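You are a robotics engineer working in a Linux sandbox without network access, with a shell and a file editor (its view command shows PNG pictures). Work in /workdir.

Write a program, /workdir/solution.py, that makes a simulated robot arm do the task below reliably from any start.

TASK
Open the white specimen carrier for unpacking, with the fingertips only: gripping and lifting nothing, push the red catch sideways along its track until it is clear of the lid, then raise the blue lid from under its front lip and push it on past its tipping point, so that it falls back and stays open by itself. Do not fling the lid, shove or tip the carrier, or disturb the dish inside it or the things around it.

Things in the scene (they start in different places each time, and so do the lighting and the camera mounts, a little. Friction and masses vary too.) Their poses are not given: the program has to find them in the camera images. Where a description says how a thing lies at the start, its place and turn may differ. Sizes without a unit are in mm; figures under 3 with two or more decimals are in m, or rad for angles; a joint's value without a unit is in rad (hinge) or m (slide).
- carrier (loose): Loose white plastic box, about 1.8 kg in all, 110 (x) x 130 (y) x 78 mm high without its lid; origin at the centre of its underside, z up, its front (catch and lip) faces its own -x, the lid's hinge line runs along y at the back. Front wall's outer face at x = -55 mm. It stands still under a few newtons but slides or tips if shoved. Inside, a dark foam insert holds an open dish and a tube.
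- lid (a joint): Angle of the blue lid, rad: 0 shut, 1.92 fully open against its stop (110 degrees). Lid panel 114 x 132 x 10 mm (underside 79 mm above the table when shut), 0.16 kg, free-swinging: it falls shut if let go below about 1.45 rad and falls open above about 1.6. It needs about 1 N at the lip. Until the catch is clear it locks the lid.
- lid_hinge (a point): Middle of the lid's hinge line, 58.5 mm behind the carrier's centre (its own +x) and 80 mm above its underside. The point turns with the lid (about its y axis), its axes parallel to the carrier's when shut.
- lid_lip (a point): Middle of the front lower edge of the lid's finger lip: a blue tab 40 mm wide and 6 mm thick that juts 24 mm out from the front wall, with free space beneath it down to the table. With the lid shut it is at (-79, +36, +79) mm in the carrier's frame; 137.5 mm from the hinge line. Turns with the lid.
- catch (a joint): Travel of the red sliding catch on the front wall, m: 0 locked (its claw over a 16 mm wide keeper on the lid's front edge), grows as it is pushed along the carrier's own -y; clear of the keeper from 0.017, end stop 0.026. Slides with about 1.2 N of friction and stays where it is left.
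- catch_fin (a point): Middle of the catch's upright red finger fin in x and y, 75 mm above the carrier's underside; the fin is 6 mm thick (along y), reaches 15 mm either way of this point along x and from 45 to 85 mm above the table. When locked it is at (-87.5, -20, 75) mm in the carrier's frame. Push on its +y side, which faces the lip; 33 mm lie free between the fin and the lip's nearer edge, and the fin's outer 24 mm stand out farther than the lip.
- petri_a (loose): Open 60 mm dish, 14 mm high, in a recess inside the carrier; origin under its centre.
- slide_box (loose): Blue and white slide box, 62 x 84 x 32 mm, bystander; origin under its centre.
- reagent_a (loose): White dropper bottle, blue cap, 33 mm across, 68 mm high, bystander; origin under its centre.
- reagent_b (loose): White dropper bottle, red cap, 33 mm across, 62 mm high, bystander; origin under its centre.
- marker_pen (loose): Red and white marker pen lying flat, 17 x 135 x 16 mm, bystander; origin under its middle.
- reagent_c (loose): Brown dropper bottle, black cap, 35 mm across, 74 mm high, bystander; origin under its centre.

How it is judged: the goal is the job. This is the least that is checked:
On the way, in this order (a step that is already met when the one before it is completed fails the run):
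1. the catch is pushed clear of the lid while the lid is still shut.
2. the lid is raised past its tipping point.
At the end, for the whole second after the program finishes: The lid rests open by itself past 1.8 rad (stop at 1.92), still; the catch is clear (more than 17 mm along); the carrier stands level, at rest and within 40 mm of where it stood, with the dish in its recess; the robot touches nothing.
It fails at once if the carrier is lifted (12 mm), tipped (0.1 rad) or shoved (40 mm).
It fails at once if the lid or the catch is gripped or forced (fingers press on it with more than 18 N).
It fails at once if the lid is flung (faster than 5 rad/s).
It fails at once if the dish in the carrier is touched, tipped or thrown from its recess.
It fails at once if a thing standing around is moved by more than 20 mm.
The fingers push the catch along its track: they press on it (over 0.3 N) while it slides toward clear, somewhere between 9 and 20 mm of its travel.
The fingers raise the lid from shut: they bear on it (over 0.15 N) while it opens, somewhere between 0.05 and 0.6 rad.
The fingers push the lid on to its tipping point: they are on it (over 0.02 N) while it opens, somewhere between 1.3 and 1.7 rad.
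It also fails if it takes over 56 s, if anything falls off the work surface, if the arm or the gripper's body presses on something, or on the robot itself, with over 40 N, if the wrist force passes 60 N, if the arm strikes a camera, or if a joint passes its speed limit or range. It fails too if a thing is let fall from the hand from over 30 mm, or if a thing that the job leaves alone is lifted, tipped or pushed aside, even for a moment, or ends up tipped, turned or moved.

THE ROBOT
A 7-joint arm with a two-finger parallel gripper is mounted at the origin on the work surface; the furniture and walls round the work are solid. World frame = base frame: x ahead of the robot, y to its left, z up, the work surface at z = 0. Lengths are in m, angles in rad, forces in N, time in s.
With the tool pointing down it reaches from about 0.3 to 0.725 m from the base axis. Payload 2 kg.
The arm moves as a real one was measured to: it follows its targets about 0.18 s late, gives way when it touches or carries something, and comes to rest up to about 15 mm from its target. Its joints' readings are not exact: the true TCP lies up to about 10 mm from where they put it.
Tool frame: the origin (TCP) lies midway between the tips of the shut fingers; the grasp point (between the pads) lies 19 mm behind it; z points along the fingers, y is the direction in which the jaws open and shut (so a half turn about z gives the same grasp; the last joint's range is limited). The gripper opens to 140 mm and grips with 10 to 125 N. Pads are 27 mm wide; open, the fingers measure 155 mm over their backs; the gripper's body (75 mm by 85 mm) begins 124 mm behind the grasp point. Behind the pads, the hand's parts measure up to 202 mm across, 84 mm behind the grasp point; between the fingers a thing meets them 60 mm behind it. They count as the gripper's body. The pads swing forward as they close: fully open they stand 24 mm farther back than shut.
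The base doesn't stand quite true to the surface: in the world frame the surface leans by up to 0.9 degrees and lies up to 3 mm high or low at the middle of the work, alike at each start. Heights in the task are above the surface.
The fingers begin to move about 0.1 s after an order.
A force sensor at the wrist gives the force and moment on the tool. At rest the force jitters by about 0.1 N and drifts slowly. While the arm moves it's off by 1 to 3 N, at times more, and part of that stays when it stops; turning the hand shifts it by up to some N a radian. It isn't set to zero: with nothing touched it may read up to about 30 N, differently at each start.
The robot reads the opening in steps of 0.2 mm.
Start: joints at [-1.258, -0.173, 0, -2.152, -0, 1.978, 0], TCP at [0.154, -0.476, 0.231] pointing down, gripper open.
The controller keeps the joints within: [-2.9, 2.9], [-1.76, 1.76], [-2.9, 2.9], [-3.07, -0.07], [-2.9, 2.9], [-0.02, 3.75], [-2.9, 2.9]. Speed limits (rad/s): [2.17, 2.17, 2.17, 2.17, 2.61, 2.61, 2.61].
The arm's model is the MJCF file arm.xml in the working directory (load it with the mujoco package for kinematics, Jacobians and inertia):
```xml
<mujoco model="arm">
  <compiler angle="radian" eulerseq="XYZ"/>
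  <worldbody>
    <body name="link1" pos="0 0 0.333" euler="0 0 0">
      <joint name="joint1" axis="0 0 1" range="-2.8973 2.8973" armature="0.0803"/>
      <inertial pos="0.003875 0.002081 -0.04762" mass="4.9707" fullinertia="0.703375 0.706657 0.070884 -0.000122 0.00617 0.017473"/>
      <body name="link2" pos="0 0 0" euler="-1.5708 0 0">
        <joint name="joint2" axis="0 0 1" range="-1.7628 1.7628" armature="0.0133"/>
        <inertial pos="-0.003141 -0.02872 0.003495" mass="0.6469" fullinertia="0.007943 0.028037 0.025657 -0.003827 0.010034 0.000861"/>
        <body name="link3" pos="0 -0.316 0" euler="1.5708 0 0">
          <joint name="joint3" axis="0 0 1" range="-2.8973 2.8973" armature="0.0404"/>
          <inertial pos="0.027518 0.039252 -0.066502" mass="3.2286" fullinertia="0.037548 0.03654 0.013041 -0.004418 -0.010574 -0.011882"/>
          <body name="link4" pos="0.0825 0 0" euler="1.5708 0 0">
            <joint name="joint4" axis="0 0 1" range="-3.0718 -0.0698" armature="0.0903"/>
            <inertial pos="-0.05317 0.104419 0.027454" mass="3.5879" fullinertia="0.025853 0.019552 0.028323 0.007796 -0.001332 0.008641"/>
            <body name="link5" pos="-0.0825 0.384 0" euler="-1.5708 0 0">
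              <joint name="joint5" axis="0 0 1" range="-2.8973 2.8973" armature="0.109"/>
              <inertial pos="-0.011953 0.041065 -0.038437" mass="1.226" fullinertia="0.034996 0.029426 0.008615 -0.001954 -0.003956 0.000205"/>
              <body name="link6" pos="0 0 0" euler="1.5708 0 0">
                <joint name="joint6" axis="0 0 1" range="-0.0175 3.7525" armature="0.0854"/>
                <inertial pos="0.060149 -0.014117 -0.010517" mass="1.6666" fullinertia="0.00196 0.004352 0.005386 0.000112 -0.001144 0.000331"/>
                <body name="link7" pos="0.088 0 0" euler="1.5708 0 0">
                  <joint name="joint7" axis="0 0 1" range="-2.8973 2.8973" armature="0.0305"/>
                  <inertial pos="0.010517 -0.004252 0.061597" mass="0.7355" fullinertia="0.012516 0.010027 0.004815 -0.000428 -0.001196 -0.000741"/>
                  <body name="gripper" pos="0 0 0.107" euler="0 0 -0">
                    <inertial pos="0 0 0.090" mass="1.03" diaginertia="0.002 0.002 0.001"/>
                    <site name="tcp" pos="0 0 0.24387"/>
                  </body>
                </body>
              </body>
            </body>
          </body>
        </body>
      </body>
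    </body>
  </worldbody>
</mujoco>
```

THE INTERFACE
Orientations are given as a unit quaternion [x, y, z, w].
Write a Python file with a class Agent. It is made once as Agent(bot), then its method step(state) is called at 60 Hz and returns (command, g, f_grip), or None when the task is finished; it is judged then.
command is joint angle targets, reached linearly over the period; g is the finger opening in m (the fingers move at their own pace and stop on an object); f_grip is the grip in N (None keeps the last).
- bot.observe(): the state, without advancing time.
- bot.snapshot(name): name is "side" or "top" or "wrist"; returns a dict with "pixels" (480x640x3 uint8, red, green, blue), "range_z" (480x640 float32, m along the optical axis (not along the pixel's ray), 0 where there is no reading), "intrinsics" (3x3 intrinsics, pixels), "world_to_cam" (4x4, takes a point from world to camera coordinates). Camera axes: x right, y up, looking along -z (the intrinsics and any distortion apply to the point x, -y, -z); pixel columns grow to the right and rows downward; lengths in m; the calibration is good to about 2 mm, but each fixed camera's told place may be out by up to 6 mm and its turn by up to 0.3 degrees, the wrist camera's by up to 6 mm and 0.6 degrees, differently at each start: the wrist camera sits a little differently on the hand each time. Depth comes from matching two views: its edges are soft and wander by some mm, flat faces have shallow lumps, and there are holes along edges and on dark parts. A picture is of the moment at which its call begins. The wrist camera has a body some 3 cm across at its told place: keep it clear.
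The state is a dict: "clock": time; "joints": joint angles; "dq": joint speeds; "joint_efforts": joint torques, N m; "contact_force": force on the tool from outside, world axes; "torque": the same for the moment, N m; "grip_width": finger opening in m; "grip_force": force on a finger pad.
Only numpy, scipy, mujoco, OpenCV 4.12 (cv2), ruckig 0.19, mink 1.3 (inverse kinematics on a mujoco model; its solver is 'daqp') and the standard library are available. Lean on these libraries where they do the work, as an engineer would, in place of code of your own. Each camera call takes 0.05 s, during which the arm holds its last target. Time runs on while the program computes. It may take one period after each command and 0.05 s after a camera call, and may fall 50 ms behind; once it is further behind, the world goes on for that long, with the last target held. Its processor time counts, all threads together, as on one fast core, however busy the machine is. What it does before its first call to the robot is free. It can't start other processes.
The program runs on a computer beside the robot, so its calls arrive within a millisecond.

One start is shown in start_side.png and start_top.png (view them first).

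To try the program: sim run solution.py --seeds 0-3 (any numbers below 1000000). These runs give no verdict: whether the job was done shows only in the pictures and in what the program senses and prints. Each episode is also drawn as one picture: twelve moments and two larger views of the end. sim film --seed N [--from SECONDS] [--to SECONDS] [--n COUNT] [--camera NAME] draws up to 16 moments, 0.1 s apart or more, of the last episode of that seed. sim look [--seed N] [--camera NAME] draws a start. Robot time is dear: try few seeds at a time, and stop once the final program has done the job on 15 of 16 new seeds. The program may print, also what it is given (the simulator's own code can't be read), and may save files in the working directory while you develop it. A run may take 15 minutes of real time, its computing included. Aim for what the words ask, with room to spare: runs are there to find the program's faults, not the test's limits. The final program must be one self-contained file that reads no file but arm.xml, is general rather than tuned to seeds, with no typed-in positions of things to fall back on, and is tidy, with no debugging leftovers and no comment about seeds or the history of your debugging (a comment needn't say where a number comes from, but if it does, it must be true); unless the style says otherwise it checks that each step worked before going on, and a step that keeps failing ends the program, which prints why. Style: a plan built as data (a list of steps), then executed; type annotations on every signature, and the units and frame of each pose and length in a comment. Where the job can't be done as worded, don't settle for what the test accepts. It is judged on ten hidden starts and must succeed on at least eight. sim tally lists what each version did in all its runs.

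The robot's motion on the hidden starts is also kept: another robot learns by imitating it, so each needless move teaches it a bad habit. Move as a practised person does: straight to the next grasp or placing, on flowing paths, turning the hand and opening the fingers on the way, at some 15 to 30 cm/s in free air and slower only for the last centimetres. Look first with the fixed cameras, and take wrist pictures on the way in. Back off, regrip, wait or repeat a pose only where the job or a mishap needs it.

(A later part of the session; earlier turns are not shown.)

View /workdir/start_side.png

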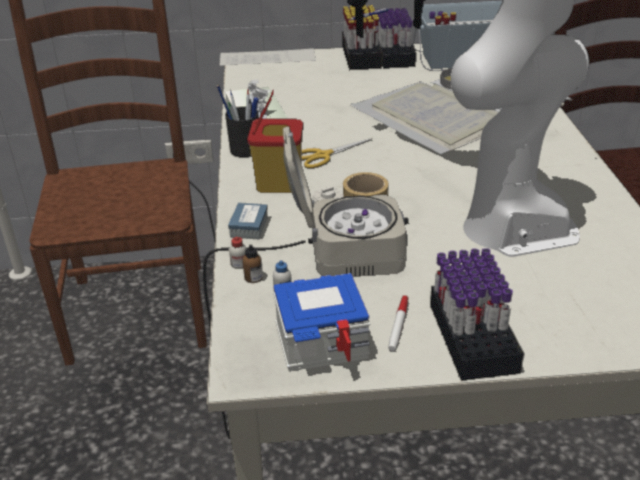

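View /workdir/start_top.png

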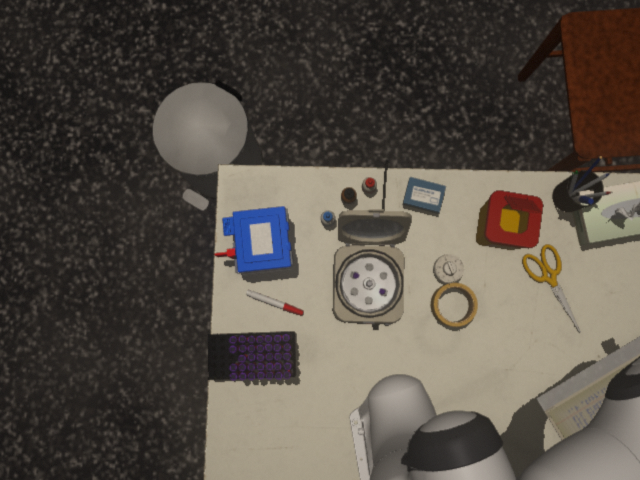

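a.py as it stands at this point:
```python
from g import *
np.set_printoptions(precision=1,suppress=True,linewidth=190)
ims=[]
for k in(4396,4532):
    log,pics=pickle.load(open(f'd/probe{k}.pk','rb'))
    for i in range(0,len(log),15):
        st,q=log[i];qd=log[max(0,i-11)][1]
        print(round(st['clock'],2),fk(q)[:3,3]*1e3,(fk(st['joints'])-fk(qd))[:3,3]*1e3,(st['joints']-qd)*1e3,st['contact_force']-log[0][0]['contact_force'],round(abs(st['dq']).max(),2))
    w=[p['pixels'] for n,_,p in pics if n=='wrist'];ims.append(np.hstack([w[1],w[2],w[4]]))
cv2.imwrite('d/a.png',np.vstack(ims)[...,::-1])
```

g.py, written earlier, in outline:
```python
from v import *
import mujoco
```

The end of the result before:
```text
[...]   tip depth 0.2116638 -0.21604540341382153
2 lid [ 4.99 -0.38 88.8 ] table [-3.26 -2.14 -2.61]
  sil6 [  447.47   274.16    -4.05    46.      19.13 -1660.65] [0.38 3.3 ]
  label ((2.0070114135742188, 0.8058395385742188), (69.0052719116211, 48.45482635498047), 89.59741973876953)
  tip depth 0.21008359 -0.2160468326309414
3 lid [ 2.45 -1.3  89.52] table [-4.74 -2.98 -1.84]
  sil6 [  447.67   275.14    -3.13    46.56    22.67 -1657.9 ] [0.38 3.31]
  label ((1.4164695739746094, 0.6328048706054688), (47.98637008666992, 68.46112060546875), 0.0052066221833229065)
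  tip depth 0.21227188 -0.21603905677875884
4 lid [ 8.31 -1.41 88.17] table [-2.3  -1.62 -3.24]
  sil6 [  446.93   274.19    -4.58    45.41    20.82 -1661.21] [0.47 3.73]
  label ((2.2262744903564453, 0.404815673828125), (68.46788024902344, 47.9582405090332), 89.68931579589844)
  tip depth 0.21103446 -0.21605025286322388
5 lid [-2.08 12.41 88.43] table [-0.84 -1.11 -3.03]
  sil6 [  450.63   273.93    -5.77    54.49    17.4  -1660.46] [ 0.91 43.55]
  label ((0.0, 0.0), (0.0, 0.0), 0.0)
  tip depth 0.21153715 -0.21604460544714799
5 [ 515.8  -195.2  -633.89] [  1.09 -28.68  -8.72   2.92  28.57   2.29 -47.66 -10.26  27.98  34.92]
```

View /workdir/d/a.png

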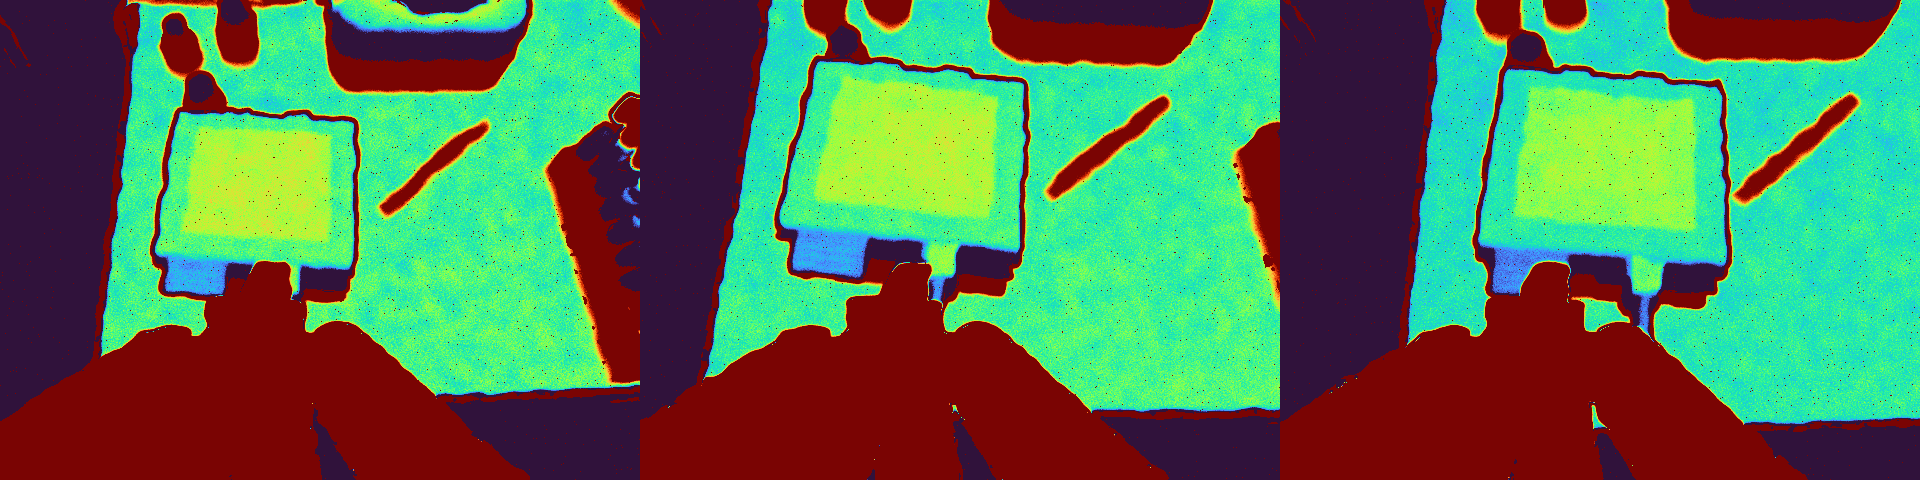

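```bash
cd /workdir; cat > solution.py <<'E'
"""Open the specimen carrier with the shut fingertips: slide the catch clear, then raise the lid.

The top camera finds the carrier and wrist pictures on the way in place it against the fingertips.
The hand keeps one slanted attitude for both pushes, so that its tips can pass under the lip.

Units: m, rad, s, N; px in pictures.
Frames: "world" is the robot's base frame. "carrier" has its origin under the box's centre, x toward
the hinge, z up. "tool" has its origin at the TCP, z along the fingers. A transform a_from_b is 4x4.
"""
from __future__ import annotations

import itertools
from collections import deque
from typing import Any, Callable, Iterator, NamedTuple

import cv2
import mink
import mujoco
import numpy as np
import ruckig
from scipy.optimize import least_squares
from scipy.spatial.transform import Rotation

Array = np.ndarray
Span = tuple[float, float]
Motion = Iterator[Array]  # one joint command (rad) per control period


def box(x: Span, y: Span, z: Span) -> Array:
    """The eight corners of a box, in the units and frame of its spans."""
    return np.array(list(itertools.product(x, y, z)))


# The carrier with its lid shut and its catch locked (m, carrier frame).
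LID = np.array([box((-0.057, 0.057), (-0.066, 0.066), (0.079, 0.089)),   # panel
                box((-0.079, -0.055), (0.016, 0.056), (0.079, 0.085))])  # lip
LID_TOP = 0.089
LID_CROWN = 0.0915  # height of the lid's raised middle
CLAW_TOP = 0.091
HINGE = np.array([0.0585, 0.0, 0.080])
LIP = np.array([-0.079, 0.036, 0.079])
FIN = np.array([-0.0875, -0.020, 0.075])
FIN_CORNER = np.array([-0.1025, -0.017, 0.085])  # upper outer corner of the side that is pushed

# The hand (m, tool frame).
PAD_HALF_WIDTH = 0.0135
PAD_THICKNESS = 0.0075
OPEN_PADS = np.array([box((-PAD_HALF_WIDTH, PAD_HALF_WIDTH),
                          (side * 0.070, side * (0.070 + PAD_THICKNESS)), (-0.084, -0.024))
                      for side in (-1, 1)])
WRIST = np.array([0.0, 0.0, -0.351])  # origin of the last joint

# The job.
SLANT = np.radians(35)  # rad, fingers from the vertical, tips toward the carrier
WRIST_REACH = 0.74      # m from the base axis; farther out the elbow is nearly straight
TRAVEL_HEIGHT = 0.33    # m, world z of the TCP while it crosses the bench
TRAVEL_RADIUS = 0.35    # m, least distance of the crossing's waypoints from the base axis
CATCH_PUSH = 0.024      # m of catch travel aimed for
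CATCH_CLEAR = 0.019     # m of catch travel accepted
LID_PUSH = 1.72         # rad, lid angle up to which the fingers follow it
LID_OPEN = 1.80         # rad, lid angle accepted
FORCE_LIMIT = 9.0       # N of sudden wrist force that count as an obstruction
ATTEMPTS = 3

# Motion.
PERIOD = 1 / 60                                   # s
FAST, NEAR, RAISE, SLOW = 0.30, 0.13, 0.11, 0.05  # m/s of the TCP
ACCELERATION = 0.6                                # m/s^2 along the path
JERK = 5.0                                        # m/s^3 along the path


class StepFailed(Exception):
    """A step did not have its effect; the message says why."""


class Obstructed(StepFailed):
    """The hand met more resistance than the job needs."""


def transform(rotation: Rotation, origin: Array) -> Array:
    """parent_from_child for a child frame at `origin` (m, parent frame)."""
    result = np.eye(4)
    result[:3, :3], result[:3, 3] = rotation.as_matrix(), origin
    return result


def apply(a_from_b: Array, points: Array) -> Array:
    """Take points (m) from frame b to frame a."""
    return points @ a_from_b[:3, :3].T + a_from_b[:3, 3]


def turn(angles: Array) -> Rotation:
    """The rotation by yaw, pitch and roll (rad)."""
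    return Rotation.from_euler("ZYX", angles)


POINT_DOWN = Rotation.from_euler("y", np.pi)  # the tool's axes at zero yaw, pitch and roll


def level_frame(carrier: Array) -> Array:
    """world_from_carrier, without tilt, for x, y, z (m), yaw, pitch, roll (rad) in the world."""
    return transform(Rotation.from_euler("z", carrier[3]), carrier[:3])


def tool_target(carrier: Array, pose: Array) -> Array:
    """world_from_tool for a TCP pose: x, y, z (m), yaw, pitch, roll (rad) in the carrier frame.

    The carrier stands level, so the tilt that the wrist camera sees in it is an error in the hand's
    attitude: it corrects that attitude, but not the directions of travel.
    """
    return transform(turn(carrier[3:]) * turn(pose[3:]) * POINT_DOWN,
                     apply(level_frame(carrier), pose[:3]))


# ---------------------------------------------------------------------------------------- seeing

class Picture:
    """A colour and depth picture. Points are in m, in the frame that `cam_from_scene` starts from."""

    def __init__(self, shot: dict[str, Array], cam_from_scene: Array) -> None:
        self.hsv = cv2.cvtColor(shot["pixels"], cv2.COLOR_RGB2HSV)
        self.depth = shot["range_z"]                           # m along the optical axis
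        self.focal = np.diag(shot["intrinsics"])[:2] * [1, -1]  # px
        self.centre = shot["intrinsics"][:2, 2]                 # px
        self.cam_from_scene = cam_from_scene
        self.scene_from_cam = np.linalg.inv(cam_from_scene)

    def blue(self) -> Array:
        return cv2.inRange(self.hsv, (102, 120, 35), (122, 255, 255))

    def red(self) -> Array:
        return (cv2.inRange(self.hsv, (0, 130, 40), (8, 255, 255))
                | cv2.inRange(self.hsv, (172, 130, 40), (180, 255, 255)))

    def project(self, points: Array) -> Array:
        """Column and row (px) of each point."""
        local = apply(self.cam_from_scene, points)
        return local[..., :2] / -local[..., 2:] * self.focal + self.centre

    def rays(self, rows: Array, columns: Array) -> Array:
        """Lines of sight, scaled to unit depth."""
        slopes = (np.c_[columns, rows] - self.centre) / self.focal
        return np.c_[slopes, -np.ones(len(rows))] @ self.scene_from_cam[:3, :3].T

    def points(self, mask: Array) -> Array:
        """The points seen at those pixels of the mask that have a depth."""
        rows, columns = np.nonzero((mask > 0) & (self.depth > 0))
        return self.scene_from_cam[:3, 3] + self.rays(rows, columns) * self.depth[rows, columns, None]

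    def points_at_height(self, mask: Array, z: float) -> Array:
        """Where the mask's lines of sight meet the plane at height z (m)."""
        eye, rays = self.scene_from_cam[:3, 3], self.rays(*np.nonzero(mask))
        return eye + rays * (z - eye[2]) / rays[:, 2:]

    def share_on(self, mask: Array, points: Array) -> float:
        """The share of the points that are seen on the mask."""
        pixels = np.clip(self.project(points).round().astype(int), 0, np.array(mask.shape[::-1]) - 1)
        return float(np.mean(mask[pixels[:, 1], pixels[:, 0]] > 0))

    def outside(self, pixels: Array, boxes: Array) -> Array:
        """Signed distance (px) of each pixel from the outline of a group of boxes."""
        distances = []
        for corners in self.project(boxes):
            hull = corners[cv2.convexHull(corners.astype(np.float32), returnPoints=False)[:, 0]]
            normals = (np.roll(hull, -1, axis=0) - hull)[:, ::-1] * [1, -1]
            normals /= np.linalg.norm(normals, axis=1, keepdims=True)
            distances.append((pixels @ normals.T - np.sum(hull * normals, axis=1)).max(axis=1))
        return np.min(distances, axis=0)


def calibrate_wrist(shot: dict[str, Array], world_from_tool: Array) -> Array:
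    """cam_from_tool, corrected so that the open pads lie where the picture shows them."""
    picture = Picture(shot, shot["world_to_cam"] @ world_from_tool)
    edges = []
    for tip in picture.project(OPEN_PADS[:, 1::2]):
        low = np.maximum(tip.min(axis=0) - 26, 0).astype(int)  # px, window round the pad's end
        high = (tip.max(axis=0) + [26, 0]).astype(int)
        window = picture.hsv[low[1]:high[1], low[0]:high[0], 2]
        dark = cv2.threshold(window, 0, 1, cv2.THRESH_BINARY_INV + cv2.THRESH_OTSU)[1]
        edges.append(np.argwhere(dark[1:] != dark[:-1])[:, ::-1] + [0, 0.5] + low)
        edges.append(np.argwhere(dark[:, 1:] != dark[:, :-1])[:, ::-1] + [0.5, 0] + low)
    outline = np.vstack(edges)

    def misfit(shift: Array) -> Array:  # shift: m, tool frame
        return picture.outside(outline, OPEN_PADS + shift)

    fit = least_squares(misfit, np.zeros(3), loss="soft_l1", f_scale=0.5, x_scale=0.005)
    if np.median(np.abs(fit.fun)) > 2.5 or np.linalg.norm(fit.x) > 0.015:
        raise StepFailed("the wrist camera cannot make out the fingertips")
    return picture.cam_from_scene @ transform(Rotation.identity(), fit.x)


def lid_blob(picture: Picture) -> tuple[Array, Array]:
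    """Outline (px) and inner points (m, world) of the largest blue patch at the shut lid's height."""
    contours = cv2.findContours(picture.blue(), cv2.RETR_EXTERNAL, cv2.CHAIN_APPROX_NONE)[0]
    for contour in sorted(contours, key=cv2.contourArea, reverse=True)[:4]:
        inner = cv2.drawContours(np.zeros(picture.depth.shape, np.uint8), [contour], -1, 1, cv2.FILLED)
        points = picture.points(inner)
        if len(points) > 1000 and abs(np.median(points[:, 2]) - LID_TOP) < 0.03:
            return contour[::1 + len(contour) // 300, 0], points[::1 + len(points) // 500]
    raise StepFailed("the shut lid is not in view")


def find_carrier(picture: Picture) -> Array:
    """The carrier's x, y, z (m), yaw, pitch, roll (rad) in the world, from the top camera."""
    outline, points = lid_blob(picture)
    middle = np.median(points, axis=0) - [0, 0, LID_TOP]  # m, world
    blue, red = picture.blue(), picture.red()
    # Spots well inside the lid's corners, the lip and the catch (m, carrier frame).
    marks = [(blue, box((-0.047, 0.050), (-0.058, 0.058), (LID_TOP, LID_TOP))),
             (blue, box((-0.070, -0.062), (0.022, 0.048), (0.085, 0.085))),
             (red, box((-0.070, -0.060), (-0.026, -0.018), (CLAW_TOP, CLAW_TOP)))]

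    def match(yaw: float) -> float:
        frame = level_frame(np.r_[middle, yaw])
        return sum(picture.share_on(mask, apply(frame, spots)) for mask, spots in marks)

    def misfit(x: Array) -> Array:  # x, y (m, world), yaw (rad), inset of the outline (px)
        return picture.outside(outline, apply(level_frame(np.r_[x[:2], middle[2], x[2]]), LID)) + x[3]

    guess = np.r_[middle[:2], max(np.linspace(-np.pi, np.pi, 90), key=match), 1.0]
    fit = least_squares(misfit, guess, loss="soft_l1", x_scale="jac")
    if np.median(np.abs(fit.fun)) > 1.5:
        raise StepFailed("the blue patch in the top view is not the lid")
    return np.r_[fit.x[:2], 0.0, fit.x[2], 0.0, 0.0]


def refine_carrier(picture: Picture, guess: Array) -> Array:
    """The carrier's x, y, z (m), yaw, pitch, roll (rad) in the world, from a close view of its lid."""
    outline, points = lid_blob(picture)
    crown = points[np.linalg.norm(points - np.median(points, axis=0), axis=1) < 0.035]  # m, world

    def misfit(x: Array) -> Array:  # the pose, then the inset (px) of the lid's rounded edges
        frame = transform(turn(x[3:6]), x[:3])
        heights = (crown - x[:3]) @ frame[:3, 2]
        return np.r_[picture.outside(outline, apply(frame, LID)) + x[6], 1000 * (heights - LID_CROWN)]

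    x = np.r_[guess, 2.0]
    for loss, scale in (("soft_l1", 3.0), ("cauchy", 1.5)):
        fit = least_squares(misfit, x, loss=loss, f_scale=scale, ftol=1e-3, max_nfev=15,
                            x_scale=[0.001, 0.001, 0.001, 0.02, 0.02, 0.02, 2.0])
        x = fit.x
    if np.median(np.abs(fit.fun[:len(outline)])) > 2.5 or np.linalg.norm(x[:3] - guess[:3]) > 0.04:
        raise StepFailed("the lid's outline in the wrist view does not fit")
    return x[:6]


def catch_travel(picture: Picture) -> float:
    """The catch's travel (m), from the top of its claw in a picture placed in the carrier frame."""
    x, y, _ = picture.points_at_height(picture.red(), CLAW_TOP).T
    claw = y[(x > -0.068) & (x < -0.058) & (y > -0.065) & (y < 0.0)]
    if len(claw) < 50:
        raise StepFailed("the catch is not in view")
    return float(FIN[1] - np.median(claw))


def lid_angle(picture: Picture) -> float:
    """The angle (rad) of the lid's visible face, in a picture placed in the carrier frame."""
    x, y, z = (picture.points(picture.blue()) - HINGE).T
    radius = np.hypot(x, z)
    lid = (np.abs(y) < 0.06) & (radius > 0.06) & (radius < 0.135) & (z > -0.005)
    if lid.sum() < 300:
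        raise StepFailed("the lid is not in view")
    return float(np.median(np.arctan2(z[lid], -x[lid])))


# -------------------------------------------------------------------------------------- planning

class Waypoint(NamedTuple):
    pose: Array         # TCP x, y, z (m), yaw, pitch, roll (rad), carrier frame
    speed: float        # m/s on the way to it
    blend: float = 0.0  # m before and after it over which the corner is rounded
    look: bool = False  # place the carrier afresh with a wrist picture in passing


class Step(NamedTuple):
    name: str
    route: list[Waypoint]
    retry: list[Waypoint]                # the route for further attempts
    measure: Callable[[Picture], float]  # the step's effect, read from a wrist picture
    least: float                         # the effect needed, in `unit`
    unit: str


def work_attitude(carrier: Array) -> Array:
    """Hand yaw, pitch, roll (rad, carrier frame): slanted, and leant sideways if reach demands it."""
    for lean in np.radians(sorted(range(-24, 25, 2), key=abs)):
        attitude = np.array([0.0, -SLANT, lean])
        wrist = apply(tool_target(carrier, np.r_[LIP, attitude]), WRIST)  # m, world
        if np.hypot(*wrist[:2]) < WRIST_REACH:
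            return attitude
    raise StepFailed("the carrier's front is out of reach")


def crossing(carrier: Array, world_from_tool: Array, goal: Array) -> tuple[Array, list[Waypoint]]:
    """The TCP's present pose and an arch from it toward `goal` (poses as in Waypoint)."""
    frame = level_frame(carrier)
    start, end = world_from_tool[:3, 3], apply(frame, goal[:3])  # m, world
    shares = np.array([0.25, 0.88])
    arch = start + shares[:, None] * (end - start)               # m, world
    arch[:, :2] *= np.maximum(1, TRAVEL_RADIUS / np.linalg.norm(arch[:, :2], axis=1, keepdims=True))
    arch[:, 2] = TRAVEL_HEIGHT

    local = np.linalg.inv(frame) @ world_from_tool
    attitude = (Rotation.from_matrix(local[:3, :3]) * POINT_DOWN.inv()).as_euler("ZYX")
    # The hand turns with the arm's swing about the base; the last joint adds the least it can.
    swing = np.arctan2(end[1], end[0]) - np.arctan2(start[1], start[0])
    attitude[0] += 2 * np.pi * np.round((goal[3] - swing - attitude[0]) / (2 * np.pi))
    route = [Waypoint(np.r_[point, attitude + share * (goal[3:] - attitude)], FAST, 0.2)
             for point, share in zip(apply(np.linalg.inv(frame), arch), shares)]
    return np.r_[local[:3, 3], attitude], route


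def catch_route(attitude: Array, travel: float) -> list[Waypoint]:
    """Down into the gap between fin and lip, then sideways until the catch is at `travel` (m)."""
    x, z = -0.091, 0.062  # m, carrier frame: TCP in front of the lip, pads across the fin
    side = (turn(attitude) * POINT_DOWN).apply([0, 1, 0])
    # Fingers that lean over the fin meet its upper corner before their tips reach its face.
    overhang = max(0.0, (FIN_CORNER - [x, FIN_CORNER[1], z]) @ side)     # m
    touch = FIN_CORNER[1] + (PAD_THICKNESS + overhang) / side[1]         # m, TCP y at first touch
    gap = touch + 0.010
    return [Waypoint(np.r_[x - 0.010, gap, 0.185, attitude], FAST, 0.03, look=True),
            Waypoint(np.r_[x - 0.004, gap, 0.115, attitude], NEAR, 0.02, look=True),
            Waypoint(np.r_[x, gap, z, attitude], 0.08, 0.014),
            Waypoint(np.r_[x, touch - travel, z, attitude], SLOW)]


def under_lip(angle: float) -> Array:
    """The TCP position (m, carrier frame) that holds the lid at `angle` (rad).

    The lip's edge rests on the upper side of the pads until the lid is as steep as the fingers;
    from there on the fingertips bear on the lip's underside.
    """
    edge = HINGE + Rotation.from_euler("y", angle).apply(LIP - HINGE)
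    overlap = np.interp(angle, [0.0, 1.0], [0.021, 0.016])  # m, from the edge to the fingertips
    slope = max(angle, np.pi / 2 - SLANT)
    tip = edge + overlap * np.array([np.cos(slope), 0, -np.sin(slope)])
    return tip - PAD_HALF_WIDTH * np.array([np.cos(SLANT), 0, np.sin(SLANT)])


def lid_route(attitude: Array, angle: float) -> list[Waypoint]:
    """Under the lip, round the hinge until the lid is at `angle` (rad), then back out of its way."""
    # The offsets are in m, carrier frame.
    hook = Waypoint(np.r_[under_lip(0.0) + [0, 0, -0.015], attitude], NEAR, 0.012)
    arc = [Waypoint(np.r_[under_lip(a), attitude], RAISE if 0.1 < a < 1.45 else 0.065, 0.01)
           for a in np.linspace(0.05, angle, 14)]
    away = Waypoint(np.r_[under_lip(angle) + [-0.035, 0, 0.020], attitude], NEAR)
    return [hook, *arc[:-1], arc[-1]._replace(blend=0.0), away]


def make_plan(carrier: Array, world_from_tool: Array) -> tuple[Array, list[Step]]:
    """The TCP's present pose (as in Waypoint) and the steps that do the job from there."""
    attitude = work_attitude(carrier)
    push = catch_route(attitude, CATCH_PUSH)
    start, arch = crossing(carrier, world_from_tool, push[0].pose)
    # Positions in m, carrier frame.
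    past_lip = Waypoint(np.r_[-0.088, 0.005, 0.048, attitude], NEAR, 0.02)
    round_lip = [Waypoint(np.r_[-0.115, LIP[1], 0.200, attitude], NEAR, 0.05),
                 Waypoint(np.r_[-0.110, LIP[1], 0.050, attitude], NEAR, 0.02)]
    return start, [
        Step("push the catch clear", arch + push,
             [push[-2], push[1]._replace(blend=0.0), *catch_route(attitude, CATCH_PUSH + 0.003)[2:]],
             catch_travel, CATCH_CLEAR, "m"),
        Step("raise the lid", [past_lip, *lid_route(attitude, LID_PUSH)],
             round_lip + lid_route(attitude, LID_PUSH + 0.1),
             lid_angle, LID_OPEN, "rad"),
    ]


class Path:
    """A line from `start` through waypoints, corners rounded, measured in m of TCP travel."""

    SAMPLES = 21  # per corner

    def __init__(self, start: Array, route: list[Waypoint]) -> None:
        corners = [start] + [waypoint.pose for waypoint in route]
        u = np.linspace(0, 1, self.SAMPLES)[:, None]
        pieces = [start]
        for before, waypoint, after in zip(corners, route, corners[2:]):
            back, ahead = (leg * min(0.5, waypoint.blend / max(np.linalg.norm(leg[:3]), 1e-9))
                           for leg in (before - waypoint.pose, after - waypoint.pose))
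            pieces.append(waypoint.pose + (1 - u) ** 2 * back + u ** 2 * ahead)
        self.route = route
        self.poses = np.vstack(pieces + [corners[-1]])
        self.travel = np.r_[0, np.cumsum(np.linalg.norm(np.diff(self.poses[:, :3], axis=0), axis=1))]
        self.length = float(self.travel[-1])
        self.marks = np.r_[self.travel[1 + self.SAMPLES // 2::self.SAMPLES], self.length]  # waypoints

    def pose(self, travel: float) -> Array:
        return np.array([np.interp(travel, self.travel, column) for column in self.poses.T])

    def speed_limit(self, travel: float, speed: float) -> float:
        """The lowest limit (m/s) within braking distance at the present speed (m/s)."""
        limit = FAST
        for waypoint, begin, end in zip(self.route, np.r_[0, self.marks], self.marks):
            excess = max(speed - waypoint.speed, 0.0)
            braking = (speed + waypoint.speed) / 2 * (excess / ACCELERATION + ACCELERATION / JERK)
            if begin - braking <= travel <= end:
                limit = min(limit, waypoint.speed)
        return limit


# ---------------------------------------------------------------------------------------- moving

class Arm:
    """Kinematics, and joint commands that make up for the arm's lag, friction and sag."""

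    # The arm acts as springs and dampers in the joints and at the flange (SI units).
    JOINT_STIFFNESS = np.diag([40.0, 30, 50, 25, 35, 25, 10])
    JOINT_DAMPING = np.diag([4.0, 6, 5, 5, 3, 2, 1])
    FLANGE_STIFFNESS = np.diag([400.0, 400, 400, 15, 15, 15])
    FLANGE_DAMPING = np.diag([37.0, 37, 37, 2, 2, 2])
    FRICTION = np.array([0.72, 1.15, 0.73, 1.2, 1.0, 0.45, 0.53])  # N m
    DELAY = 0.075    # s from a command to its effect
    GAIN = 1.0       # rad of command per rad of error
    TRIM_RATE = 5.0  # 1/s
    TRIM_LIMIT = 3.0  # N m

    def __init__(self) -> None:
        self.model = mujoco.MjModel.from_xml_path("arm.xml")
        self.measured = mink.Configuration(self.model)
        self.wanted = mink.Configuration(self.model)
        self.reach = mink.FrameTask("tcp", "site", position_cost=1.0, orientation_cost=0.3)
        self.elbow = mink.PostureTask(self.model, cost=np.array([0, 0, 0.05, 0, 0, 0, 0]))
        self.elbow.set_target(np.zeros(7))
        self.limits = [mink.ConfigurationLimit(self.model, min_distance_from_limits=0.05)]
        self.history: deque[Array] = deque(maxlen=12)  # time (s) and wanted joints (rad)
        self.velocity = np.zeros(7)                    # rad/s, wanted
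        self.acceleration = np.zeros(7)                # rad/s^2, wanted
        self.trim = np.zeros(7)                        # N m

    def world_from_tool(self, joints: Array) -> Array:
        self.measured.update(joints)
        return self.measured.get_transform_frame_to_world("tcp", "site").as_matrix()

    def rest_at(self, joints: Array, clock: float) -> None:
        """Start the wanted motion afresh from these joints (rad)."""
        self.wanted.update(joints)
        self.history.clear()
        self.history.append(np.r_[clock - PERIOD, joints])
        self.velocity, self.acceleration, self.trim = np.zeros((3, 7))

    def solve(self, world_from_tool: Array) -> Array:
        """Move the wanted joints (rad) to a nearby tool pose."""
        self.reach.set_target(mink.SE3.from_matrix(world_from_tool))
        for _ in range(2):
            change = mink.solve_ik(self.wanted, [self.reach, self.elbow], 1.0, "daqp",
                                   damping=1e-4, limits=self.limits)
            self.wanted.integrate_inplace(change, 1.0)
        if np.linalg.norm(self.reach.compute_error(self.wanted)) > 0.01:
            raise StepFailed("the path leaves the arm's reach")
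        return self.wanted.q

    def command(self, world_from_tool: Array, state: dict[str, Any]) -> Array:
        """The joint command (rad) that brings the tool to this pose after the arm's delay."""
        joints = self.solve(world_from_tool)
        elapsed = max(state["clock"] - self.history[-1][0], PERIOD)
        velocity = (joints - self.history[-1][1:]) / elapsed
        self.acceleration += 0.5 * ((velocity - self.velocity) / elapsed - self.acceleration)
        self.velocity = velocity
        self.history.append(np.r_[state["clock"], joints])
        times, *past = np.transpose(self.history)
        error = np.array([np.interp(state["clock"] - self.DELAY, times, q) for q in past]) - state["joints"]

        data, jacobian, inertial = self.wanted.data, np.zeros((6, 7)), np.zeros(7)
        mujoco.mj_forward(self.model, data)
        mujoco.mj_jacBody(self.model, data, jacobian[:3], jacobian[3:], self.model.body("gripper").id)
        mujoco.mj_mulM(self.model, data, inertial, self.acceleration)
        stiffness = self.JOINT_STIFFNESS + jacobian.T @ self.FLANGE_STIFFNESS @ jacobian
        damping = self.JOINT_DAMPING + jacobian.T @ self.FLANGE_DAMPING @ jacobian
        self.trim = np.clip(self.trim + self.TRIM_RATE * PERIOD * stiffness @ error,
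                            -self.TRIM_LIMIT, self.TRIM_LIMIT)
        friction = self.FRICTION * np.tanh((velocity + 3.0 * error) / 0.015)
        torque = inertial + damping @ velocity + friction + self.trim
        command = joints + self.GAIN * error + np.linalg.solve(stiffness, torque)
        return np.clip(command, *self.model.jnt_range.T)


class Agent:
    """Finds the carrier, builds the plan and carries it out, one command per call of step()."""

    def __init__(self, bot: Any) -> None:
        cv2.setNumThreads(1)
        self.bot = bot
        self.arm = Arm()
        self.state: dict[str, Any] = {}
        self.cam_from_tool = np.eye(4)
        # Carrier poses: x, y, z (m), yaw, pitch, roll (rad) in the world. The latest estimate eases
        # through two lags into the one that is steered by, so that a correction never jerks the arm.
        self.carrier, self.easing, self.steering = np.zeros((3, 6))
        self.pose = np.zeros(6)           # wanted TCP pose, as in Waypoint
        self.passed: list[Waypoint] = []  # the waypoints passed in this attempt
        self.idle_force = np.zeros(3)     # N, world: the wrist sensor's slowly changing offset
        self.motion = self.run()

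    def step(self, state: dict[str, Any]) -> tuple[Array, float, float] | None:
        self.state = state
        try:
            command = next(self.motion, None)
        except StepFailed as failure:
            print(f"Stopped: {failure}.")
            return None
        return None if command is None else (command, 0.0, 20.0)  # fingers shut (m), lightly (N)

    def run(self) -> Motion:
        world_from_tool = self.arm.world_from_tool(self.state["joints"])
        top = self.bot.snapshot("top")
        self.carrier = self.easing = self.steering = find_carrier(Picture(top, top["world_to_cam"]))
        self.cam_from_tool = calibrate_wrist(self.bot.snapshot("wrist"), world_from_tool)
        self.pose, plan = make_plan(self.carrier, world_from_tool)
        self.rehearse(plan)
        self.state = self.bot.observe()
        self.arm.rest_at(self.state["joints"], self.state["clock"])
        self.idle_force = np.array(self.state["contact_force"])
        for step in plan:
            yield from self.perform(step)
        print("The carrier is open.")

    def rehearse(self, plan: list[Step]) -> None:
        """Fail before moving if the arm cannot follow the whole plan."""
        self.arm.rest_at(self.state["joints"], self.state["clock"])
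        path = Path(self.pose, [waypoint for step in plan for waypoint in step.route])
        for travel in np.arange(0, path.length, 0.025):
            self.arm.solve(tool_target(self.carrier, path.pose(travel)))

    def perform(self, step: Step) -> Motion:
        """Carry out a step and check its effect, trying again if it falls short."""
        for attempt in range(ATTEMPTS):
            self.passed = [Waypoint(self.pose, SLOW)]
            try:
                yield from self.follow(step.retry if attempt else step.route)
                effect = step.measure(self.look(lid_shut=step.measure is catch_travel))
                if effect < step.least:
                    raise StepFailed(f"it reached only {effect:.3f} {step.unit}")
                print(f"{step.name}: reached {effect:.4f} {step.unit}")
                return
            except StepFailed as failure:
                print(f"{step.name}, attempt {attempt + 1}: {failure}")
                if isinstance(failure, Obstructed):
                    yield from self.back_off()
        raise StepFailed(f"could not {step.name} in {ATTEMPTS} attempts")

    def back_off(self) -> Motion:
        """Relax, and retrace the slow part of the route, which also lets a half-raised lid down."""
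        self.arm.trim[:] = 0
        if np.linalg.norm(self.pose[:3]) > 0.25:  # m from the carrier
            raise StepFailed("the way to the carrier is blocked")
        near = [w for w in reversed(self.passed) if np.linalg.norm(w.pose[:3]) < 0.25]
        yield from self.follow([w._replace(speed=SLOW, look=False) for w in near], guarded=False)

    def follow(self, route: list[Waypoint], guarded: bool = True) -> Motion:
        """Flow along the route, coming to rest only at waypoints that have no blend."""
        stroke: list[Waypoint] = []
        for waypoint in route:
            stroke.append(waypoint)
            if waypoint.blend == 0 or waypoint is route[-1]:
                yield from self.sweep(Path(self.pose, stroke), guarded)
                stroke = []

    def sweep(self, path: Path, guarded: bool) -> Motion:
        """Move from rest to rest along a path; if guarded, fail on meeting an obstruction."""
        timer, now, then = ruckig.Ruckig(1, PERIOD), ruckig.InputParameter(1), ruckig.OutputParameter(1)
        now.target_position, now.max_acceleration, now.max_jerk = [path.length], [ACCELERATION], [JERK]
        ahead = deque(zip(path.marks, path.route))
        clock, moving = self.state["clock"] - PERIOD, True
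        while moving:
            while moving and clock < self.state["clock"] - PERIOD / 2:  # a picture takes several periods
                now.max_velocity = [path.speed_limit(now.current_position[0], now.current_velocity[0])]
                moving = timer.update(now, then) == ruckig.Result.Working
                then.pass_to_input(now)
                clock += PERIOD
            self.pose = path.pose(now.current_position[0])
            yield self.steer(guarded)
            while ahead and ahead[0][0] <= now.current_position[0] + 1e-6:
                self.passed.append(ahead.popleft()[1])
                if self.passed[-1].look:
                    self.look(lid_shut=True)
        for _ in range(round(Arm.DELAY / PERIOD)):
            yield self.steer(guarded)

    def steer(self, guarded: bool) -> Array:
        """The joint command (rad) for the wanted pose."""
        force = self.state["contact_force"] - self.idle_force  # N, world
        self.idle_force += force * PERIOD / 2.0
        if guarded and np.linalg.norm(force) > FORCE_LIMIT:
            raise Obstructed(f"the hand met {np.linalg.norm(force):.0f} N of resistance")
        self.easing = self.easing + 0.14 * (self.carrier - self.easing)
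        self.steering = self.steering + 0.14 * (self.easing - self.steering)
        return self.arm.command(tool_target(self.steering, self.pose), self.state)

    def look(self, lid_shut: bool) -> Picture:
        """A wrist picture, placed in the carrier frame. A shut lid also renews the carrier's pose."""
        world_from_tool = self.arm.world_from_tool(self.bot.observe()["joints"])
        shot = self.bot.snapshot("wrist")
        tcp = world_from_tool[:3, 3]  # m, world
        if lid_shut:
            picture = Picture(shot, self.cam_from_tool @ np.linalg.inv(world_from_tool))
            seen = refine_carrier(picture, self.carrier)
            # Level the carrier about the TCP, which keeps the TCP where it was seen on the carrier.
            seen[:3] += tcp - apply(level_frame(seen), turn(seen[3:]).inv().apply(tcp - seen[:3]))
            self.carrier = seen
        carrier_from_tool = transform(
            turn(self.carrier[3:]).inv() * Rotation.from_matrix(world_from_tool[:3, :3]),
            apply(np.linalg.inv(level_frame(self.carrier)), tcp))
        self.state = self.bot.observe()
        return Picture(shot, self.cam_from_tool @ np.linalg.inv(carrier_from_tool))
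E
cat > off.py <<'E'
import sys,time
from g import *
import solution as S
np.set_printoptions(precision=1,suppress=True,linewidth=190)
class Bot:
    def __init__(s,d,seed,delay=.058):
        r=np.random.default_rng(seed);s.d0=d;s.m=mujoco.MjModel.from_xml_path('arm.xml');s.m.opt.gravity[:]=0;s.m.opt.timestep=1/600;s.m.opt.noslip_iterations=3
        s.m.dof_frictionloss[:]=S.Arm.FRICTION*r.uniform(.85,1.15,7);s.b=r.uniform(-1,1,7)*[1.1,.5,1,.5,.2,.25,.05];s.d=mujoco.MjData(s.m);s.d.qpos[:]=d['st']['joints'];mujoco.mj_forward(s.m,s.d)
        s.c=[s.d.qpos.copy()]*100;s.n=int(delay*600);s.log=[]
    def observe(s):return dict(clock=s.d.time,joints=s.d.qpos.copy(),contact_force=np.zeros(3))
    def adv(s,c):
        c0=s.c[-1];A=S.Arm;J=np.zeros((6,7))
        for i in range(10):
            s.c.append(c0+(c-c0)*(i+1)/10);mujoco.mj_jacBody(s.m,s.d,J[:3],J[3:],8)
            s.d.qfrc_applied[:]=(A.JOINT_STIFFNESS+J.T@A.FLANGE_STIFFNESS@J)@(s.c[-s.n]-s.d.qpos)-(A.JOINT_DAMPING+J.T@A.FLANGE_DAMPING@J)@s.d.qvel+s.b*min(1,s.d.time);mujoco.mj_step(s.m,s.d)
        s.log.append(np.r_[s.d.time,s.d.site_xpos[0],s.d.qvel,s.d.qpos])
    def snapshot(s,n):
        for i in range(3):s.adv(s.c[-1])
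        return s.d0[n]
S.catch_travel=lambda p:.024;S.lid_angle=lambda p:1.9;S.print=lambda *a:None
class A(S.Agent):
    def look(s,lid_shut):s.bot.snapshot('wrist');s.state=s.bot.observe()
def run(i,v=0,**k):
    b=Bot(D[i],i,**k);a=A(b);ref=[]
    while (o:=a.step(b.observe())) is not None:ref.append(np.r_[b.d.time+S.Arm.DELAY,S.tool_target(a.steering,a.pose)[:3,3]]);b.adv(o[0])
    L=np.array(b.log);ref=np.array(ref);e=L[:,1:4]-np.stack([np.interp(L[:,0],ref[:,0],ref[:,j]) for j in(1,2,3)],1);F=S.level_frame(a.carrier);e=e@F[:3,:3]*1e3;late=L[:,0]>4.8
    if v:
        P=cloud(D[i]['top']);P=P[(D[i]['top']['range_z']>0)&(P[...,2]>.12)&(P[...,2]<.3)&(P[...,0]>.28)]
        print(a.carrier[:2]*1e3,np.degrees([a.carrier[3],a.pose[5]]),'T',L[-1,0].round(2),'err',abs(e).max(0),abs(e[late]).max(0),'dq',abs(L[:,4:11]).max(0),'clear',min(np.linalg.norm(P-p,axis=1).min() for p in L[:240:3,1:4]).round(3))
    if v>1:
        for j in range(1,len(L),6):print(L[j,0].round(2),S.apply(np.linalg.inv(F),L[j,1:4])*1e3,e[j],round(np.linalg.norm(L[j,1:4]-L[j-1,1:4])*6e4))
    return np.linalg.norm(e[late],axis=1)
if __name__=='__main__':
  for i in range(6):run(i,1+(i==0))
  for g,t in[(0,3),(.5,3),(.5,5),(1,3),(1,5),(1.5,5)]:
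    S.Arm.GAIN=g;S.Arm.TRIM_RATE=t
    print(g,t,[(lambda e:(round(e.mean(),2).item(),round(e.max(),2).item()))(np.concatenate([run(i,delay=dl) for i in range(3)])) for dl in(.045,.058,.075)])
E
python off.py
```

```text
[436.  272.8] [-95.5   2. ] T 10.63 err [2.3 1.9 4.1] [2.3 1.9 3.5] dq [1.  0.8 0.  0.9 0.3 0.5 0.4] clear 0.089
0.03 [ 772.6 -208.5  232.1] [ 0. -0. -0.] 0
0.13 [ 772.6 -208.5  232.1] [-0.  0. -0.] 0
0.23 [ 772.6 -208.4  232.1] [ 0.3 -0.  -0.1] 2
0.33 [ 770.  -207.5  233.3] [ 1.3  0.1 -0.5] 60
0.43 [ 760.3 -204.9  237.2] [ 0.4  0.5 -0.6] 139
0.53 [ 744.9 -200.7  244.2] [-0.9  1.2  0.1] 197
0.63 [ 725.7 -196.2  253.9] [-0.6  0.9  1. ] 237
0.73 [ 702.1 -190.8  265.2] [0.3 0.2 1.2] 287
0.83 [ 675.4 -183.9  276.7] [0.2 0.5 0.7] 300
0.93 [ 648.8 -176.9  287.5] [ 0.5  0.9 -0.1] 292
1.03 [ 622.  -170.2  296.8] [ 1.1  0.8 -0.7] 294
1.13 [ 593.8 -163.6  304.7] [ 1.   0.6 -0.9] 304
1.23 [ 564.8 -156.8  311.7] [ 0.4  0.5 -0.5] 306
1.33 [ 535.8 -150.1  317.6] [0.2 0.3 0.1] 300
1.43 [ 507.2 -143.2  322. ] [0.4 0.2 0.4] 297
1.53 [ 478.5 -136.3  324.7] [ 0.7  0.1 -0.1] 297
1.63 [ 449.5 -129.3  327. ] [ 0.8  0.2 -0.2] 300
1.73 [ 420.3 -122.1  328.9] [0.7 0.5 0.1] 302
1.83 [ 391.  -114.6  329.9] [0.6 1.  0.2] 302
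1.93 [ 361.8 -107.5  329.8] [ 0.6  1.1 -0.1] 298
2.03 [ 332.9 -101.   329.6] [ 0.9  0.7 -0.4] 296
2.13 [303.9 -94.5 330. ] [ 1.1  0.3 -0. ] 299
2.23 [274.6 -87.6 330.6] [1.  0.2 0.6] 302
2.33 [245.2 -80.6 330.9] [0.7 0.3 0.9] 302
2.43 [216.  -73.6 330.5] [0.8 0.4 0.5] 299
2.53 [187.  -66.6 330. ] [0.9 0.5 0.1] 299
2.63 [157.7 -59.6 329. ] [ 0.8  0.5 -0. ] 302
2.73 [128.4 -52.8 327.4] [0.6 0.4 0.2] 302
2.83 [ 99.2 -46.2 324.6] [0.5 0.1 0.6] 300
2.93 [ 70.4 -39.5 320. ] [ 0.5 -0.1  0.7] 299
3.03 [ 42.1 -32.7 313. ] [ 0.6 -0.   0.6] 300
3.13 [ 14.4 -26.  303.1] [0.6 0.1 0.2] 302
3.23 [-12.  -19.8 289.7] [ 0.4  0.  -0.1] 302
3.33 [-35.3 -15.  272.2] [ 0.4 -0.7  0.1] 298
3.43 [-54.2 -10.8 249.1] [ 0.3 -1.1 -0.1] 303
3.53 [-70.1  -6.6 225.7] [ 1.  -0.8 -0.8] 267
3.63 [-83.3  -3.  207.6] [ 1.1 -0.4 -0.3] 199
3.73 [-92.4  -1.1 194. ] [ 0.3 -0.5  0.9] 142
3.83 [-96.2  -0.5 183.5] [ 0.1 -0.9  1.3] 97
3.93 [-96.9  -0.3 175.3] [ 1.3 -1.3  2.6] 87
4.03 [-97.7   0.2 162.9] [ 1.1 -1.2  2.1] 150
4.13 [-97.6   0.1 146.8] [ 0.2 -1.3 -1. ] 162
4.23 [-96.8  -0.3 131.8] [-0.  -1.6 -3.1] 140
4.33 [-95.9   0.2 120.2] [-0.2 -1.2 -2.8] 94
4.43 [-95.4   1.2 115.2] [-0.3 -0.2 -0.5] 26
4.53 [-95.5   2.1 113.9] [-0.8  0.7  2.9] 13
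4.63 [-95.3   1.8 108.4] [-1.1  0.4  3.8] 91
4.73 [-93.8   0.4  96.9] [-0.2 -0.9  0.2] 124
4.83 [-92.1  -0.4  85.6] [ 1.  -1.8 -3. ] 102
4.93 [-91.5   0.4  77.7] [ 0.9 -1.  -3. ] 66
5.03 [-91.9   1.9  72.6] [-0.   0.7 -0.2] 48
5.13 [-92.    0.7  68.3] [-0.6  1.7  1.5] 42
5.23 [-91.2  -2.1  66.7] [0.  0.7 1.9] 30
5.33 [-90.4  -5.   64.8] [0.7 0.4 1.5] 44
5.43 [-90.   -9.3  62.2] [1.1 0.7 0.1] 50
5.53 [-90.1 -14.3  61.5] [ 0.9  0.8 -0.5] 53
5.63 [-90.6 -19.6  62. ] [0.4 0.5 0. ] 52
5.73 [-91.  -24.3  62.9] [0.  0.8 0.9] 46
5.83 [-90.9 -29.   63.1] [0.1 0.9 1.1] 49
5.93 [-90.6 -32.4  62.7] [0.4 0.1 0.7] 18
6.03 [-90.4 -32.6  62.3] [ 0.6 -0.   0.3] 2
6.13 [-90.4 -32.6  62.4] [0.6 0.  0.4] 1
6.23 [-91.2 -31.3  61.9] [-0.3 -0.2  0.5] 35
6.33 [-92.2 -25.1  59. ] [-1.9 -0.5 -0.1] 96
6.43 [-90.9 -13.   53.8] [-1.4  0.6 -1.2] 151
6.53 [-87.9   0.5  48.5] [ 0.2  1.9 -2. ] 138
6.63 [-85.2  11.7  45. ] [ 0.5  1.  -1.5] 110
6.73 [-83.   21.7  43.2] [-0.6 -0.7  0.2] 100
6.83 [-80.9  29.9  42.7] [-1.2 -0.9  1.1] 70
6.93 [-79.7  33.6  44.6] [-1.1 -0.6  1.1] 29
7.03 [-78.5  34.9  46.4] [-0.4 -0.8 -0.1] 30
7.13 [-77.6  35.4  51.4] [ 0.4 -0.6 -1.2] 64
7.23 [-77.5  35.7  58.6] [ 0.4 -0.3 -0.5] 76
7.33 [-77.5  36.1  66.3] [0.1 0.1 0.5] 77
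7.43 [-76.7  35.9  75.2] [ 0.1 -0.1  0.3] 103
7.53 [-75.2  35.5  86.1] [-0.1 -0.5  0.4] 109
7.63 [-72.8  35.1  96.4] [-0.3 -0.9 -0. ] 106
7.73 [-69.2  35.5 106.5] [ 0.1 -0.5 -0.5] 107
7.83 [-64.8  35.6 116.4] [ 0.3 -0.4 -0.7] 111
7.93 [-59.7  36.3 126.7] [ 0.6  0.3 -0.3] 118
8.03 [-53.9  37.1 136.8] [0.7 1.1 0.4] 114
8.13 [-48.1  36.5 145.8] [0.2 0.5 0.4] 103
8.23 [-41.7  35.6 153.6] [-0.5 -0.4 -0.2] 102
8.33 [-33.9  35.8 161.2] [-0.4 -0.2 -0.5] 114
8.43 [-24.8  36.2 168.7] [ 0.4  0.2 -0.2] 120
8.53 [-15.3  36.3 175.6] [1.  0.3 0.3] 112
8.63 [ -6.2  36.4 181.1] [0.5 0.4 0.4] 104
8.73 [  3.2  36.2 185.5] [-0.1  0.2  0.3] 105
8.83 [ 12.8  35.5 188.5] [ 0.  -0.5  0.1] 90
8.93 [ 18.2  35.3 189.7] [ 0.3 -0.7 -0.2] 32
9.03 [ 20.2  35.5 189.8] [-0.8 -0.5 -0.8] 20
9.13 [ 24.9  36.2 190.7] [-1.2  0.2 -0.9] 72
9.23 [ 32.9  36.7 192.5] [ 0.3  0.7 -0.1] 81
9.33 [ 39.9  36.2 193.8] [0.9 0.2 0.6] 65
9.43 [ 45.9  35.8 194.3] [ 0.3 -0.2  0.8] 58
9.53 [ 51.7  35.8 193.9] [-0.3 -0.2  0.5] 60
9.63 [ 57.9  35.8 192.6] [-0.6 -0.2 -0.4] 66
9.73 [ 63.6  35.8 191.6] [ 0.1 -0.2 -1.1] 44
9.83 [ 65.1  36.1 191.9] [ 0.6  0.1 -0.7] 3
9.93 [ 64.9  36.  191.9] [ 0.4  0.  -0.7] 2
10.03 [ 63.3  36.6 193.1] [ 0.2  0.6 -0.3] 43
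10.13 [ 56.8  37.5 197.7] [-0.3  1.5  1. ] 106
10.23 [ 45.6  37.1 204. ] [-1.5  1.1  1.5] 135
10.33 [ 34.8  36.3 208.9] [-2.3  0.3  0.7] 99
10.43 [ 29.9  36.6 211.3] [-1.2  0.6 -0.4] 24
10.53 [ 30.   36.7 211.6] [ 0.5  0.7 -1. ] 4
10.63 [ 30.1  36.8 211.8] [ 0.5  0.8 -0.7] 4
[454.9 306.6] [-60.7   0. ] T 10.65 err [2.7 1.6 4.8] [2.7 1.6 4.3] dq [1.1 0.7 0.  0.6 0.3 0.6 0.6] clear 0.106
[446.8 311.8] [-79.5   0. ] T 10.73 err [2.6 1.8 4.1] [2.6 1.8 3.7] dq [1.1 0.8 0.  0.8 0.3 0.5 0.5] clear 0.098
[459.7 249. ] [-44.   0.] T 10.42 err [2.5 2.3 4.7] [2.5 2.3 2.4] dq [1.3 0.5 0.  0.4 0.4 0.8 0.7] clear 0.108
[415.7 274.2] [-61.1   0. ] T 10.53 err [2.2 1.9 4.7] [2.2 1.9 3.7] dq [1.2 0.6 0.  0.5 0.3 0.6 0.6] clear 0.116
[460.9 237.8] [-96.1   0. ] T 10.55 err [2.4 1.9 4. ] [2.4 1.9 3.2] dq [1.  0.8 0.  0.9 0.3 0.6 0.4] clear 0.087
0 3 [(1.45, 4.03), (1.23, 3.6), (1.51, 4.81)]
0.5 3 [(1.18, 3.21), (1.06, 3.26), (1.36, 4.19)]
0.5 5 [(1.27, 3.66), (1.23, 4.01), (1.93, 5.11)]
1 3 [(1.03, 3.05), (1.03, 3.68), (1.36, 4.53)]
1 5 [(1.15, 4.05), (1.28, 4.76), (2.65, 5.68)]
1.5 5 [(1.17, 4.08), (2.09, 5.73), (61.63, 495.24)]
```

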